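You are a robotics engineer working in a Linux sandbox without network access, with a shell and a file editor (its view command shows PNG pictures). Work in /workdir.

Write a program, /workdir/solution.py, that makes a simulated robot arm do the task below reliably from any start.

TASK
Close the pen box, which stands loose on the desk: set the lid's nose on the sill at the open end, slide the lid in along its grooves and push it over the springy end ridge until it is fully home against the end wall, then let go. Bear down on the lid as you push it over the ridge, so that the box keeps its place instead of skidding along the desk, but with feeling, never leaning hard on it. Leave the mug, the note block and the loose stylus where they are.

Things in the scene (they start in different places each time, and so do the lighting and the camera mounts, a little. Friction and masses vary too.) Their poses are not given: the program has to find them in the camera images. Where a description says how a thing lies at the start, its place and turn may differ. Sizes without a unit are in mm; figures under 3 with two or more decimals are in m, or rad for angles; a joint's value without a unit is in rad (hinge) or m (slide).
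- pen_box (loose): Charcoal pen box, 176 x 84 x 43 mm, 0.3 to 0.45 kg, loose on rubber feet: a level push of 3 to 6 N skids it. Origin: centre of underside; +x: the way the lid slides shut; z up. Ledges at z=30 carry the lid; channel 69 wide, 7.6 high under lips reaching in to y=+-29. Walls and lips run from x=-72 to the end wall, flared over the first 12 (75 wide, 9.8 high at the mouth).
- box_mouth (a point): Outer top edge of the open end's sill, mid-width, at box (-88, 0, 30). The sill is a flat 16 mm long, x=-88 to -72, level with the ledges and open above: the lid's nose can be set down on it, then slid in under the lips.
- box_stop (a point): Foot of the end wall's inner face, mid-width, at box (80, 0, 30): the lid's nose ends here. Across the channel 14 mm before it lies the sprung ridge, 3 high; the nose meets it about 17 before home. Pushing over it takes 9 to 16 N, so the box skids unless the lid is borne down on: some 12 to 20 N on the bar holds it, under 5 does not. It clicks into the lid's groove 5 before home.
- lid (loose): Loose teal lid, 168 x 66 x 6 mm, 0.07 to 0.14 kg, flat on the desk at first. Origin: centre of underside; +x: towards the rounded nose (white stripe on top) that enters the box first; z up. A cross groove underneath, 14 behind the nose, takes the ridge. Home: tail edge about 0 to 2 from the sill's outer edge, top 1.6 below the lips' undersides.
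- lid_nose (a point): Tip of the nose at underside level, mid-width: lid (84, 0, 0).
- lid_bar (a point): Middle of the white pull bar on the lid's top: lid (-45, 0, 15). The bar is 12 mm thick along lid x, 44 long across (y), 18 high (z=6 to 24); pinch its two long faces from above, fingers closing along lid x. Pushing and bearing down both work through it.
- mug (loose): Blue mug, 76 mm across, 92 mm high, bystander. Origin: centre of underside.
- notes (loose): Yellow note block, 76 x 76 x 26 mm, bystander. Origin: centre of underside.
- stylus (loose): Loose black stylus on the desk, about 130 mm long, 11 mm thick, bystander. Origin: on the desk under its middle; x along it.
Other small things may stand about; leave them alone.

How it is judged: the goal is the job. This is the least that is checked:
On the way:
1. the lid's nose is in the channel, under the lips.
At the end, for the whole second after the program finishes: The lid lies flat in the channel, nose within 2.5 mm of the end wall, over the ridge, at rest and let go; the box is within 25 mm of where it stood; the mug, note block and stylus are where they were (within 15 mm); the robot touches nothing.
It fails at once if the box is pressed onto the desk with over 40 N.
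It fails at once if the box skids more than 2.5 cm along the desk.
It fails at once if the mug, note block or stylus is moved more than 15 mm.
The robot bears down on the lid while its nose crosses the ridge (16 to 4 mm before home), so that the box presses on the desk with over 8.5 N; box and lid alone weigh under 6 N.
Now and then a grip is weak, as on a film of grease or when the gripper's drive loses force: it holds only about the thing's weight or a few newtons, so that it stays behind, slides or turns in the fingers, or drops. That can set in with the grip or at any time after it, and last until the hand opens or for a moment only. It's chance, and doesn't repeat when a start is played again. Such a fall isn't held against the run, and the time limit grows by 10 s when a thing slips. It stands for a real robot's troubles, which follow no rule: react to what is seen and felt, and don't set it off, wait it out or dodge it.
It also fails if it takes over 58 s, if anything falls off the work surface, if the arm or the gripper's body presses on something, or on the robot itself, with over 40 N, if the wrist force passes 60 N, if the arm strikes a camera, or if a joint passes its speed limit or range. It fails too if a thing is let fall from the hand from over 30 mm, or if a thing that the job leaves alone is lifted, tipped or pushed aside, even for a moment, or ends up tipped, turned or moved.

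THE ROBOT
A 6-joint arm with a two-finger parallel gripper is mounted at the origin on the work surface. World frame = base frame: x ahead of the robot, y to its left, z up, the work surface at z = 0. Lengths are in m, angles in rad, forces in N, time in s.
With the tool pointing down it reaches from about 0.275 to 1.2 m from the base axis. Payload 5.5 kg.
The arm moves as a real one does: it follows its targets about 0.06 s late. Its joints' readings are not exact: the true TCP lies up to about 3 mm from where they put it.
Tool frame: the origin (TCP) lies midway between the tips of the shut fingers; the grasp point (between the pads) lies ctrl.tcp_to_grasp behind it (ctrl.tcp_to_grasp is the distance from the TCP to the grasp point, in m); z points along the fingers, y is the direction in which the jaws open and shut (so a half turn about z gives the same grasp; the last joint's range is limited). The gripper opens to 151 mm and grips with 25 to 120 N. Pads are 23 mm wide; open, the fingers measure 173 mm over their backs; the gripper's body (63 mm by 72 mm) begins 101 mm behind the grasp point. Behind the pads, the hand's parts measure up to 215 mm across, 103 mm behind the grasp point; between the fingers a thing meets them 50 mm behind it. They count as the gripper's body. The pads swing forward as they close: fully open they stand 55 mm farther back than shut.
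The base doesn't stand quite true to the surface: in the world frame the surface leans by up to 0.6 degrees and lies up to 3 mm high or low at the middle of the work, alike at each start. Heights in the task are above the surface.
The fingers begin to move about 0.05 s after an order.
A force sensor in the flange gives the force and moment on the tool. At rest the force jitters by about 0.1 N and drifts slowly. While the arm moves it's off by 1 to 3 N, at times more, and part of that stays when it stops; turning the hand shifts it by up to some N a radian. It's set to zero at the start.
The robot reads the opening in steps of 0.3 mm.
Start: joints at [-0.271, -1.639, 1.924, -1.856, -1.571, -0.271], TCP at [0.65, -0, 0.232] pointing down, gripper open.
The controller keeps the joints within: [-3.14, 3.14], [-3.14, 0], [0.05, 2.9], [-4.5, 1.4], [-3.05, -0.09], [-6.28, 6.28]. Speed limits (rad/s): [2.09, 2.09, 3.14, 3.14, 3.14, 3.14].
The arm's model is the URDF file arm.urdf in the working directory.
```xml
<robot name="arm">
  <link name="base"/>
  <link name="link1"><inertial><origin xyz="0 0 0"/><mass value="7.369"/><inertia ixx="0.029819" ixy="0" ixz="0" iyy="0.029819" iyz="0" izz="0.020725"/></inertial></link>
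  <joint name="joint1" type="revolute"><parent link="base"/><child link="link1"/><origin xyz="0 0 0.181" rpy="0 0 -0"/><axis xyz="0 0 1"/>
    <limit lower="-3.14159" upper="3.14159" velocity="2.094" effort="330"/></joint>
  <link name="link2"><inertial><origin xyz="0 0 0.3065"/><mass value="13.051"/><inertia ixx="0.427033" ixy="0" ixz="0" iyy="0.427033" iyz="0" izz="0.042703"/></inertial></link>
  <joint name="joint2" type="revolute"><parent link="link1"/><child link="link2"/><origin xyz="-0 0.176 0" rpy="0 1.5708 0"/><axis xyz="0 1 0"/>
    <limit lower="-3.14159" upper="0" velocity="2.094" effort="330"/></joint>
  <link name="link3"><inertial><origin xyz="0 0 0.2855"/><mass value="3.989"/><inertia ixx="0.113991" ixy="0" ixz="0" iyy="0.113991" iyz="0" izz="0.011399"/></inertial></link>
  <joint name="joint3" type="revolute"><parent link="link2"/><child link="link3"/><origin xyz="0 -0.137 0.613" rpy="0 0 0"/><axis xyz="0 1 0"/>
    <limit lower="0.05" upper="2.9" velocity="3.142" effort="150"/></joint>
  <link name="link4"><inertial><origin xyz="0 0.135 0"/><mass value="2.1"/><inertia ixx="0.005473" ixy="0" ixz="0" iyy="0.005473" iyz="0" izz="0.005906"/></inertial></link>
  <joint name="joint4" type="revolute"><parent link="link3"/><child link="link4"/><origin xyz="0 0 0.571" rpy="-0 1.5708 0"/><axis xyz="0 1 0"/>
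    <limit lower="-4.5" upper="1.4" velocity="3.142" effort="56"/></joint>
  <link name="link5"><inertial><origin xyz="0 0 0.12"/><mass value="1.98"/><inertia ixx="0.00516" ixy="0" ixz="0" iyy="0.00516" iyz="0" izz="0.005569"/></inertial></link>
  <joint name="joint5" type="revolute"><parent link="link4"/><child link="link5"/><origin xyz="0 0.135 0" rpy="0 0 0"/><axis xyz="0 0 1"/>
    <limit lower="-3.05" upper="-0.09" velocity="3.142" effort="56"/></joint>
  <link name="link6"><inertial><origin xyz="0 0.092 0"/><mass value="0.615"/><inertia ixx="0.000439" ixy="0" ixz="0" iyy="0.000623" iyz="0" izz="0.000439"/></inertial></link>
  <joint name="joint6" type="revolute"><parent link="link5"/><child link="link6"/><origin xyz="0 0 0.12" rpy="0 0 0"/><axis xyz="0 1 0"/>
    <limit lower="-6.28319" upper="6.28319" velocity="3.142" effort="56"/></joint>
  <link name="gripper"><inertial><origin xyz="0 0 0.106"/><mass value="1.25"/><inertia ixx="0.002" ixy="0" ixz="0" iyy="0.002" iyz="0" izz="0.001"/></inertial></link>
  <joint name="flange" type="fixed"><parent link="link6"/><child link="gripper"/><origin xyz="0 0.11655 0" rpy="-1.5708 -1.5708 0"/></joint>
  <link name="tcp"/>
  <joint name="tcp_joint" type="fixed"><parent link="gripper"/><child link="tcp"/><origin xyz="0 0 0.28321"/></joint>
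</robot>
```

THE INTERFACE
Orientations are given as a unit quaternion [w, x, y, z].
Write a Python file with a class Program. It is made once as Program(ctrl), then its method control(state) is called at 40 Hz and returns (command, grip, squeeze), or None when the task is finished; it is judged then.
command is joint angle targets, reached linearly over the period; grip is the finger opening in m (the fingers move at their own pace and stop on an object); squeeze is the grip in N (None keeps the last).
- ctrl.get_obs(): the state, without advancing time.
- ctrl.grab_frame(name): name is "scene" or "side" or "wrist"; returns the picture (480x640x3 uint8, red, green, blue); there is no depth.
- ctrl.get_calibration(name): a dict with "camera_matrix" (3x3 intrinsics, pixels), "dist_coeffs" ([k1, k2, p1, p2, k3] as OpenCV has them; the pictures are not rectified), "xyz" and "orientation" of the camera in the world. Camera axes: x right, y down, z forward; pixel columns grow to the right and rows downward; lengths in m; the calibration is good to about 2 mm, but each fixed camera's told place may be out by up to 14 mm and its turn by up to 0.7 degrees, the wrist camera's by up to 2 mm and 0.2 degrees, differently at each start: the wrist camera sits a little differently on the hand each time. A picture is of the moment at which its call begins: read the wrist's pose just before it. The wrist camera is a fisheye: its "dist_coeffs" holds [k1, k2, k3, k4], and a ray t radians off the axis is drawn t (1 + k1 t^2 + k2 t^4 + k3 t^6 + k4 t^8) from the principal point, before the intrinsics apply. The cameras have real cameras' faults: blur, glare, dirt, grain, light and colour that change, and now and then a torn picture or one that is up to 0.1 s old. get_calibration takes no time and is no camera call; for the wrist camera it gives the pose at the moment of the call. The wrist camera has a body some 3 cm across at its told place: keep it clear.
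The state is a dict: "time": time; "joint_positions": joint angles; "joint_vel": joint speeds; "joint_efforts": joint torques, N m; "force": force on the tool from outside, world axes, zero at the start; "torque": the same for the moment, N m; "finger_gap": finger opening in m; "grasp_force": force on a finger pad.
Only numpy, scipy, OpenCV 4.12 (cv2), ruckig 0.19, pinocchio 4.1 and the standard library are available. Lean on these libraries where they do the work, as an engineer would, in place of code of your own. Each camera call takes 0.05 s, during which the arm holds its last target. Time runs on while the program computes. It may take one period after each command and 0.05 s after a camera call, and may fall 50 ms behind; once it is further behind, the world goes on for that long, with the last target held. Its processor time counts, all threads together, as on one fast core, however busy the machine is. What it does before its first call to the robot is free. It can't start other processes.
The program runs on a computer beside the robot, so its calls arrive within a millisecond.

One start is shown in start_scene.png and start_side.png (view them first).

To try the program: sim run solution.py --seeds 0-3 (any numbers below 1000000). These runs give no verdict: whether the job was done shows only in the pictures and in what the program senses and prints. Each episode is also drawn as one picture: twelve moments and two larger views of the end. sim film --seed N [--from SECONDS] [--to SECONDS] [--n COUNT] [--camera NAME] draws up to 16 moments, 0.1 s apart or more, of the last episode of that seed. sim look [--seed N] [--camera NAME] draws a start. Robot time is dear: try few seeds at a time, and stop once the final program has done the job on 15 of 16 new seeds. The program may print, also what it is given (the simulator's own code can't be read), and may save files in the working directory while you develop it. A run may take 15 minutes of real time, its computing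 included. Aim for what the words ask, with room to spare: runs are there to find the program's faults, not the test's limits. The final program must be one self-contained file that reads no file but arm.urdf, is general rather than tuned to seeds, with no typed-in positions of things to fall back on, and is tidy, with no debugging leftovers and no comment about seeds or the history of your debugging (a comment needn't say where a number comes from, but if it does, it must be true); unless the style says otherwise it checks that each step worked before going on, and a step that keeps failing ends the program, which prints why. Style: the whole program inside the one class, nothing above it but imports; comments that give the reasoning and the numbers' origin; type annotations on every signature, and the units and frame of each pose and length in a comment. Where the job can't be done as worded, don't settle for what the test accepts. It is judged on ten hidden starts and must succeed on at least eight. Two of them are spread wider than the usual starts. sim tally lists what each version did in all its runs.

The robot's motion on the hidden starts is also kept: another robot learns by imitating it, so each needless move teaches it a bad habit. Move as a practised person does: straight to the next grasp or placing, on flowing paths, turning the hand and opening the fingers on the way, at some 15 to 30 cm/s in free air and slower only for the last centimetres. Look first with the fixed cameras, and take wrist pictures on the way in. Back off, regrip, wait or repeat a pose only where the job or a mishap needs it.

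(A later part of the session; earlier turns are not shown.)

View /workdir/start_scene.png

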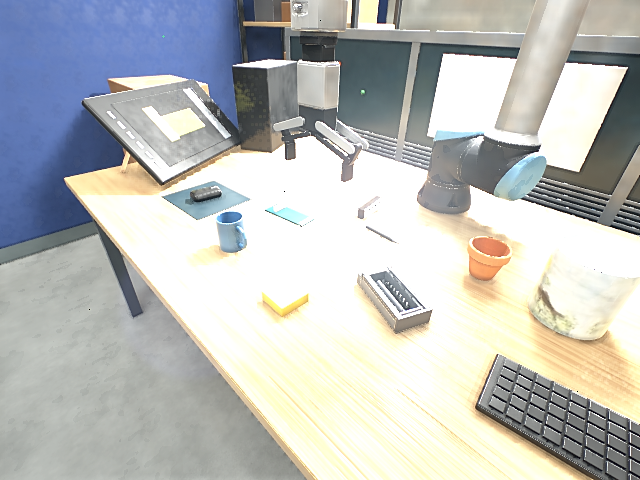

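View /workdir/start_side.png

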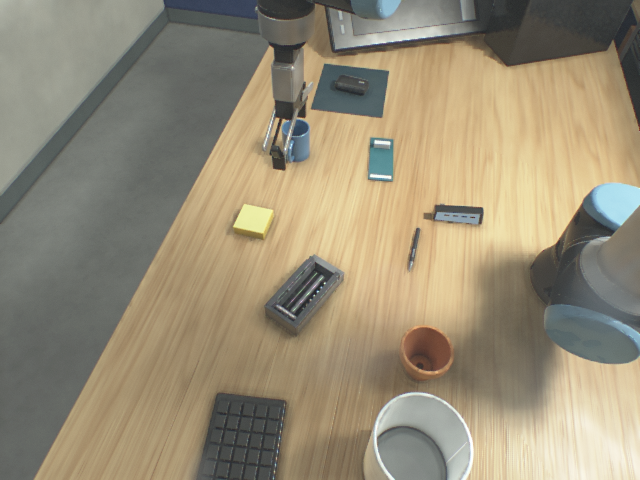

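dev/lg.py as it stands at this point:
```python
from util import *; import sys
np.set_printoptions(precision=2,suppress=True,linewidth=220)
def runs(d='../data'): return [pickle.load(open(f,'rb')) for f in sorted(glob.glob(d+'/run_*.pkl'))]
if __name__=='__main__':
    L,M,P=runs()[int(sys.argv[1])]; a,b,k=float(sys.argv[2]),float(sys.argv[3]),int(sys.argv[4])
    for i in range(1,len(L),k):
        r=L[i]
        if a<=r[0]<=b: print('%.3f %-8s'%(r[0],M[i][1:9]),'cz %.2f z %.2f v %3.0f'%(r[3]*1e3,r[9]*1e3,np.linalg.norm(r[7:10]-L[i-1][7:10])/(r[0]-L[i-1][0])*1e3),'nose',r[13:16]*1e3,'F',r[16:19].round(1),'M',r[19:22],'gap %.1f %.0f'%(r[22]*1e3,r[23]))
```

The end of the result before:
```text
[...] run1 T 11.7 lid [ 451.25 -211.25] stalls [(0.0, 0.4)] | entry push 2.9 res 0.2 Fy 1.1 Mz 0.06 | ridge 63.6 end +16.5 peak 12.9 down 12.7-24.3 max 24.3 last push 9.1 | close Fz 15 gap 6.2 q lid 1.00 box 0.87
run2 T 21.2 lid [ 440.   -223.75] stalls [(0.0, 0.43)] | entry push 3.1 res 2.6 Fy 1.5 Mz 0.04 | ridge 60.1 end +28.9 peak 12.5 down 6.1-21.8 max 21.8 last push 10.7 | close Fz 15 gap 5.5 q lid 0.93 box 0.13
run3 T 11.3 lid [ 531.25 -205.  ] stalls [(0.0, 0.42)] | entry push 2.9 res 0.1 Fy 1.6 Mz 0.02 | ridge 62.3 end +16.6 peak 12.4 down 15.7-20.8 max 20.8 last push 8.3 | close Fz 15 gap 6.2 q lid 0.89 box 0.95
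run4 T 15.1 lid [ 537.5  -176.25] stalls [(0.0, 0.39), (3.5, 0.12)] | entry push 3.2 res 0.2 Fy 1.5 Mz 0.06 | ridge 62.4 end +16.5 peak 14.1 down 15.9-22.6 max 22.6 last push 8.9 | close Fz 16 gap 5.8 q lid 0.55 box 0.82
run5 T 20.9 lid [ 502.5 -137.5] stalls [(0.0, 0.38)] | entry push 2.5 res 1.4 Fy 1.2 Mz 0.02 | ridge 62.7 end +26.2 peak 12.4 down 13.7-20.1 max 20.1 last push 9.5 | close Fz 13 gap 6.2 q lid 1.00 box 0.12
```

View /workdir/pics/film_31_3.png

```bash
cd /workdir/dev; python3 lg.py 4 3.0 4.3 1; python3 - <<'E'
from lg import *
R=runs(); ims=[]
for L,M,P in R:
    k=[i for i,p in enumerate(P) if p['held'] is None and i>8 and p['st']['time']>10][0]; ims.append(cv2.resize(P[k]['im'][160:320,180:420],None,fx=2.5,fy=2.5))
P=R[4][2]; ims+=[cv2.resize(p['im'][160:320,180:420],None,fx=2.5,fy=2.5) for p in P[5:8]]
cv2.imwrite('o.png',np.vstack([np.hstack(ims[i:i+3]) for i in (0,3,6)])[...,::-1])
for p in P[5:10]: print(p['st']['time'],[(f[1]*[1e3,1e3,1e3,57,57,57],round(f[2],2)) for f in p['fits']])
E
```

View /workdir/dev/o.png

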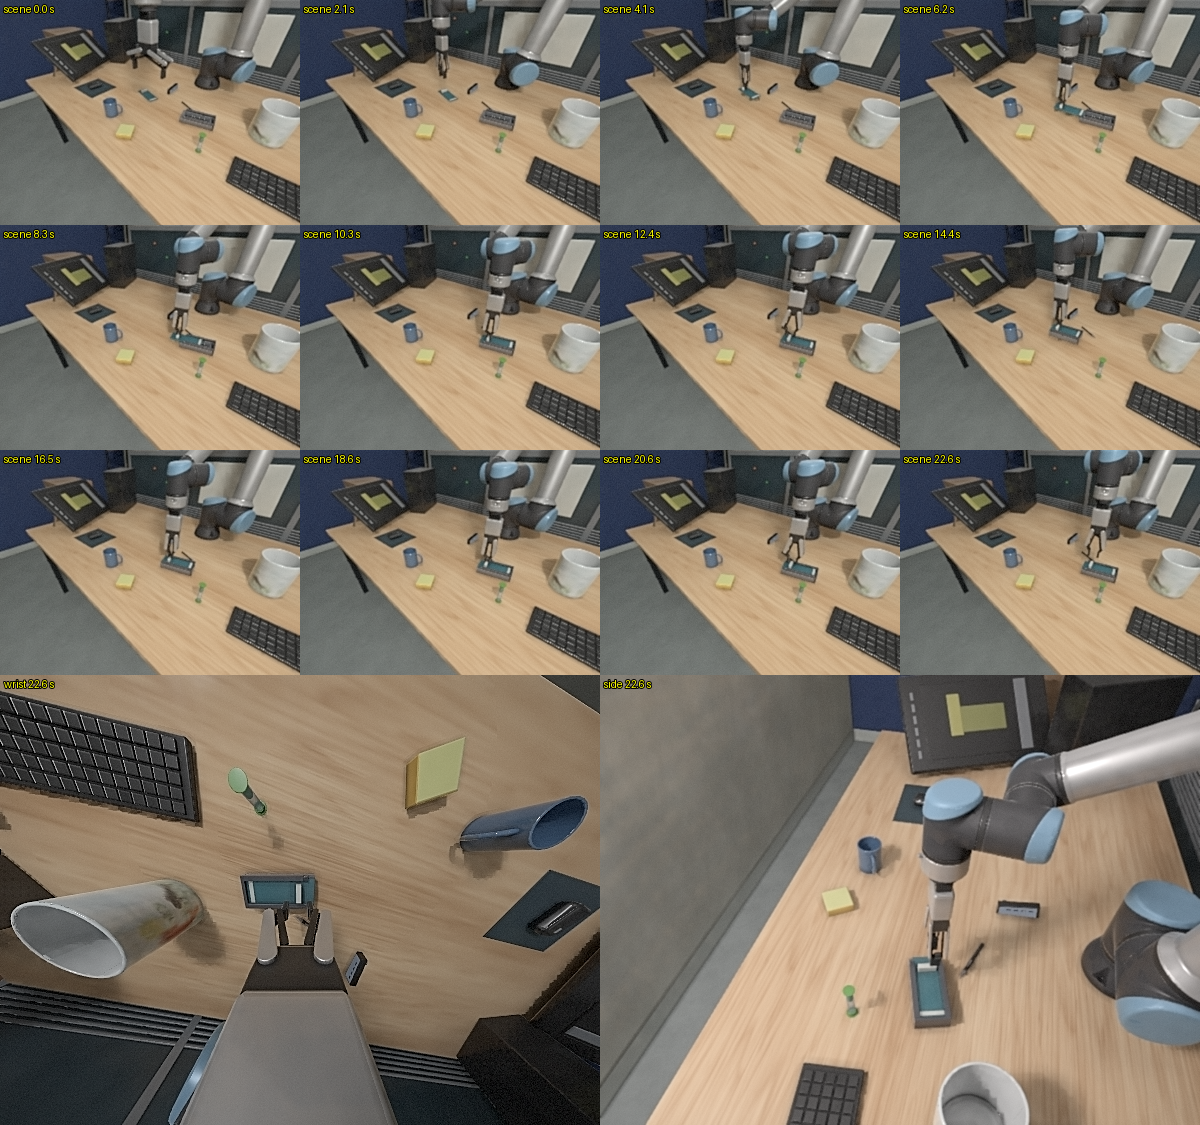

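```text
3.017 pick     cz 10.07 z 10.05 v  13 nose [-276.5   -41.13   -0.25] F [0.8 0.1 6.3] M [ 0.31 -0.25  0.05] gap 9.3 36
3.042 pick     cz 10.07 z 10.16 v   5 nose [-276.5   -41.13   -0.25] F [ 0.2 -0.3  1.9] M [-0.06  0.07  0.02] gap 8.6 45
3.067 pick     cz 10.07 z 10.32 v   7 nose [-276.5   -41.13   -0.25] F [ 0.5 -0.9  3.1] M [-0.14  0.05  0.03] gap 7.5 53
3.092 pick     cz 10.12 z 10.43 v   5 nose [-276.5   -41.13   -0.25] F [0.8 0.5 6.8] M [ 0.4  -0.23  0.04] gap 6.9 62
3.117 carry    cz 10.13 z 10.49 v   2 nose [-276.76  -41.53    0.29] F [ 1.5  1.6 10.3] M [ 0.86 -0.46  0.05] gap 6.2 70
3.142 carry    cz 10.17 z 10.54 v   2 nose [-276.78  -41.55    0.35] F [1.  0.3 7.9] M [ 0.49 -0.29  0.06] gap 5.8 73
3.167 carry    cz 10.30 z 10.60 v   3 nose [-276.77  -41.58    0.4 ] F [0.3 0.4 7.1] M [ 0.3  -0.16  0.06] gap 5.8 73
3.192 carry    cz 10.54 z 10.58 v   2 nose [-276.72  -41.54    0.38] F [ 0.3 -0.5  5.7] M [ 0.03 -0.06  0.06] gap 5.8 73
3.217 carry    cz 10.94 z 10.66 v   4 nose [-276.75  -41.57    0.46] F [-0.4 -1.6  2.8] M [-0.31  0.17  0.04] gap 5.8 73
3.242 carry    cz 11.54 z 10.68 v   6 nose [-276.68  -41.44    0.51] F [-0.1 -0.6 -0.2] M [-0.08  0.08  0.01] gap 5.5 73
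3.267 carry    cz 12.36 z 10.82 v   9 nose [-276.59  -41.28    0.67] F [-0.3 -0.2 -1.3] M [0.   0.03 0.03] gap 5.5 73
3.292 carry    cz 13.46 z 11.11 v  14 nose [-276.47  -41.12    0.97] F [-0.3 -0.5 -1.6] M [-0.    0.03  0.03] gap 5.5 73
3.317 carry    cz 14.87 z 11.57 v  21 nose [-276.31  -40.94    1.47] F [-0.2 -0.8 -1.6] M [-0.01  0.04  0.03] gap 5.5 73
3.342 carry    cz 16.62 z 12.43 v  34 nose [-276.27  -40.93    2.33] F [ 0.7 -0.4 -1.7] M [-0.02  0.05  0.03] gap 5.5 73
3.367 carry    cz 18.74 z 13.52 v  44 nose [-276.15  -40.84    3.42] F [-0.  -0.1 -1.5] M [-0.03  0.06  0.04] gap 5.5 73
3.392 carry    cz 21.21 z 14.95 v  57 nose [-276.05  -40.79    4.86] F [-0.3 -0.8 -2.1] M [-0.03  0.07  0.02] gap 5.5 73
3.417 carry    cz 24.02 z 16.71 v  71 nose [-275.83  -40.71    6.63] F [-0.1 -0.1 -1.4] M [-0.03  0.1   0.02] gap 5.5 73
3.442 carry    cz 27.12 z 18.88 v  88 nose [-275.5   -40.6     8.81] F [ 0.1 -0.6 -1.7] M [-0.03  0.12  0.02] gap 5.5 73
3.467 carry    cz 30.48 z 21.36 v 101 nose [-275.05  -40.41   11.28] F [-0.8 -0.8 -1.6] M [-0.05  0.15  0.02] gap 5.5 73
3.492 carry    cz 34.02 z 24.19 v 117 nose [-274.31  -40.17   14.11] F [-0.9 -0.6 -1.4] M [-0.04  0.12  0.01] gap 5.5 70
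3.517 carry    cz 41.30 z 27.37 v 133 nose [-273.3   -39.88   17.28] F [-2.3 -1.7 -2.8] M [-0.08  0.23  0.02] gap 5.5 58
3.542 halt     cz 47.85 z 30.91 v 154 nose [-271.84  -39.45   20.81] F [-5.4 -2.3 -4.4] M [-0.41  0.71  0.03] gap 2.7 0
3.667 halt     cz 53.68 z 42.42 v 106 nose [-265.24  -38.01   32.18] F [-5.1 -2.9 -4.1] M [-0.61  0.76  0.02] gap 0.0 0
3.692 halt     cz 58.77 z 44.20 v 115 nose [-263.21  -36.83   34.05] F [-5.9  0.3 -9.1] M [-0.03  0.94  0.01] gap 0.0 0
3.717 halt     cz 63.14 z 48.16 v 223 nose [-259.54  -35.15   38.1 ] F [-1.5  0.6 -3.8] M [ 0.12  0.2  -0.  ] gap 0.0 0
3.742 halt     cz 66.78 z 53.30 v 260 nose [-255.64  -33.9    43.26] F [ 0.  -0.3 -1.3] M [ 0.11 -0.13  0.01] gap -0.0 0
3.767 halt     cz 69.69 z 58.47 v 252 nose [-252.09  -32.97   48.4 ] F [0.3 0.7 2.1] M [ 0.06 -0.24  0.02] gap -0.0 0
3.792 halt     cz 71.87 z 63.16 v 225 nose [-248.99  -32.27   53.03] F [1.7 0.2 2.5] M [ 0.06 -0.25  0.02] gap -0.0 0
3.817 halt     cz 73.33 z 67.06 v 187 nose [-246.45  -31.63   56.89] F [ 0.3 -0.1  2.4] M [ 0.05 -0.28  0.03] gap -0.0 0
3.842 halt     cz 74.06 z 70.16 v 149 nose [-244.38  -31.13   59.95] F [0.6 0.1 1.6] M [ 0.06 -0.29  0.01] gap -0.0 0
3.867 halt     cz 74.06 z 72.40 v 109 nose [-242.85  -30.7    62.17] F [1.4 0.3 1. ] M [ 0.07 -0.29  0.01] gap -0.0 0
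3.892 recover  cz 74.06 z 73.91 v  73 nose [-241.86  -30.49   63.67] F [1.9 0.  1.9] M [ 0.08 -0.29  0.  ] gap -0.0 0
3.917 recover  cz 74.06 z 74.60 v  34 nose [-241.86  -30.49   63.67] F [ 1.4 -0.1  1.2] M [ 0.01 -0.2   0.  ] gap -0.0 0
3.942 recover  cz 74.06 z 74.78 v  10 nose [-241.86  -30.49   63.67] F [ 0.7 -0.3 -0. ] M [-0.01 -0.09  0.  ] gap -0.0 0
3.967 recover  cz 74.06 z 74.71 v   5 nose [-241.86  -30.49   63.67] F [ 0.6 -0.2 -0.3] M [-0.01 -0.05  0.01] gap 2.7 0
3.992 recover  cz 74.06 z 74.58 v   6 nose [-241.86  -30.49   63.67] F [ 0.3 -0.1 -0.5] M [-0.   -0.02  0.01] gap 6.5 0
4.017 recover  cz 74.06 z 74.39 v  10 nose [-241.86  -30.49   63.67] F [-0.1 -0.3 -0.7] M [ 0.   -0.01  0.  ] gap 10.3 0
4.042 recover  cz 74.06 z 74.28 v   5 nose [-241.86  -30.49   63.67] F [ 0.1 -0.4 -0.7] M [-0.   -0.01  0.01] gap 14.4 0
4.067 recover  cz 74.06 z 74.23 v   2 nose [-241.86  -30.49   63.67] F [-0.  -0.2 -0.2] M [-0.   -0.01  0.01] gap 18.2 0
4.092 recover  cz 74.06 z 74.17 v   3 nose [-274.57  -39.81    0.09] F [-0.  -0.5 -0.5] M [-0.01 -0.    0.01] gap 22.3 0
4.167 recover  cz 74.11 z 74.09 v   1 nose [-274.57  -39.81    0.09] F [ 0.1 -0.1 -0.1] M [-0.01 -0.    0.01] gap 34.3 0
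4.192 recover  cz 74.23 z 74.09 v   1 nose [-274.57  -39.81    0.09] F [ 0.  -0.6 -0.2] M [-0.02 -0.    0.01] gap 35.7 0
4.217 recover  cz 74.47 z 74.07 v   1 nose [-274.57  -39.81    0.09] F [-0.1 -0.5 -0.2] M [-0.03 -0.01  0.01] gap 36.0 0
4.242 recover  cz 74.87 z 74.12 v   3 nose [-274.57  -39.81    0.09] F [ 0.2 -0.7 -0.5] M [-0.02 -0.    0.01] gap 36.0 0
4.267 recover  cz 75.46 z 74.27 v   6 nose [-274.57  -39.81    0.09] F [ 0.  -0.4 -0.1] M [-0.01 -0.    0.01] gap 36.0 0
4.292 recover  cz 76.29 z 74.52 v  10 nose [-274.57  -39.81    0.09] F [ 0.  -0.4 -0.5] M [-0.02  0.    0.01] gap 36.0 0
3.5417 [(array([ 526.42, -178.43,    1.87,    0.34,    1.13,   78.81]), 0.97)]
3.5417 [(array([ 525.74, -174.15,    8.  ,   -0.21,    0.4 ,   78.8 ]), 1.0)]
4.0917 [(array([ 526.1 , -178.43,   -0.28,    0.56,    0.44,   78.69]), 1.0), (array([ 526.72, -178.58,    1.95,   -0.15,    0.97,   78.76]), 1.0), (array([ 534.21, -173.07,   34.32,   -0.97,   -3.54,   77.93]), 0.55), (array([ 526.62, -180.79,    2.24,   -1.01,   -7.45,   76.78]), 0.86)]
5.0667 [(array([ 525.76, -178.43,   -0.45,    0.29,    0.47,   78.73]), 0.98), (array([ 526.73, -178.65,    3.21,   -1.01,    1.34,   78.91]), 0.98), (array([ 527.72, -178.7 ,    6.82,   -2.45,    1.84,   79.04]), 0.93), (array([ 526.56, -180.77,    4.01,   -0.97,   -8.62,   76.65]), 0.87)]
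5.5917 [(array([ 525.88, -178.35,   -0.81,    0.01,    0.02,   78.55]), 1.0)]
```

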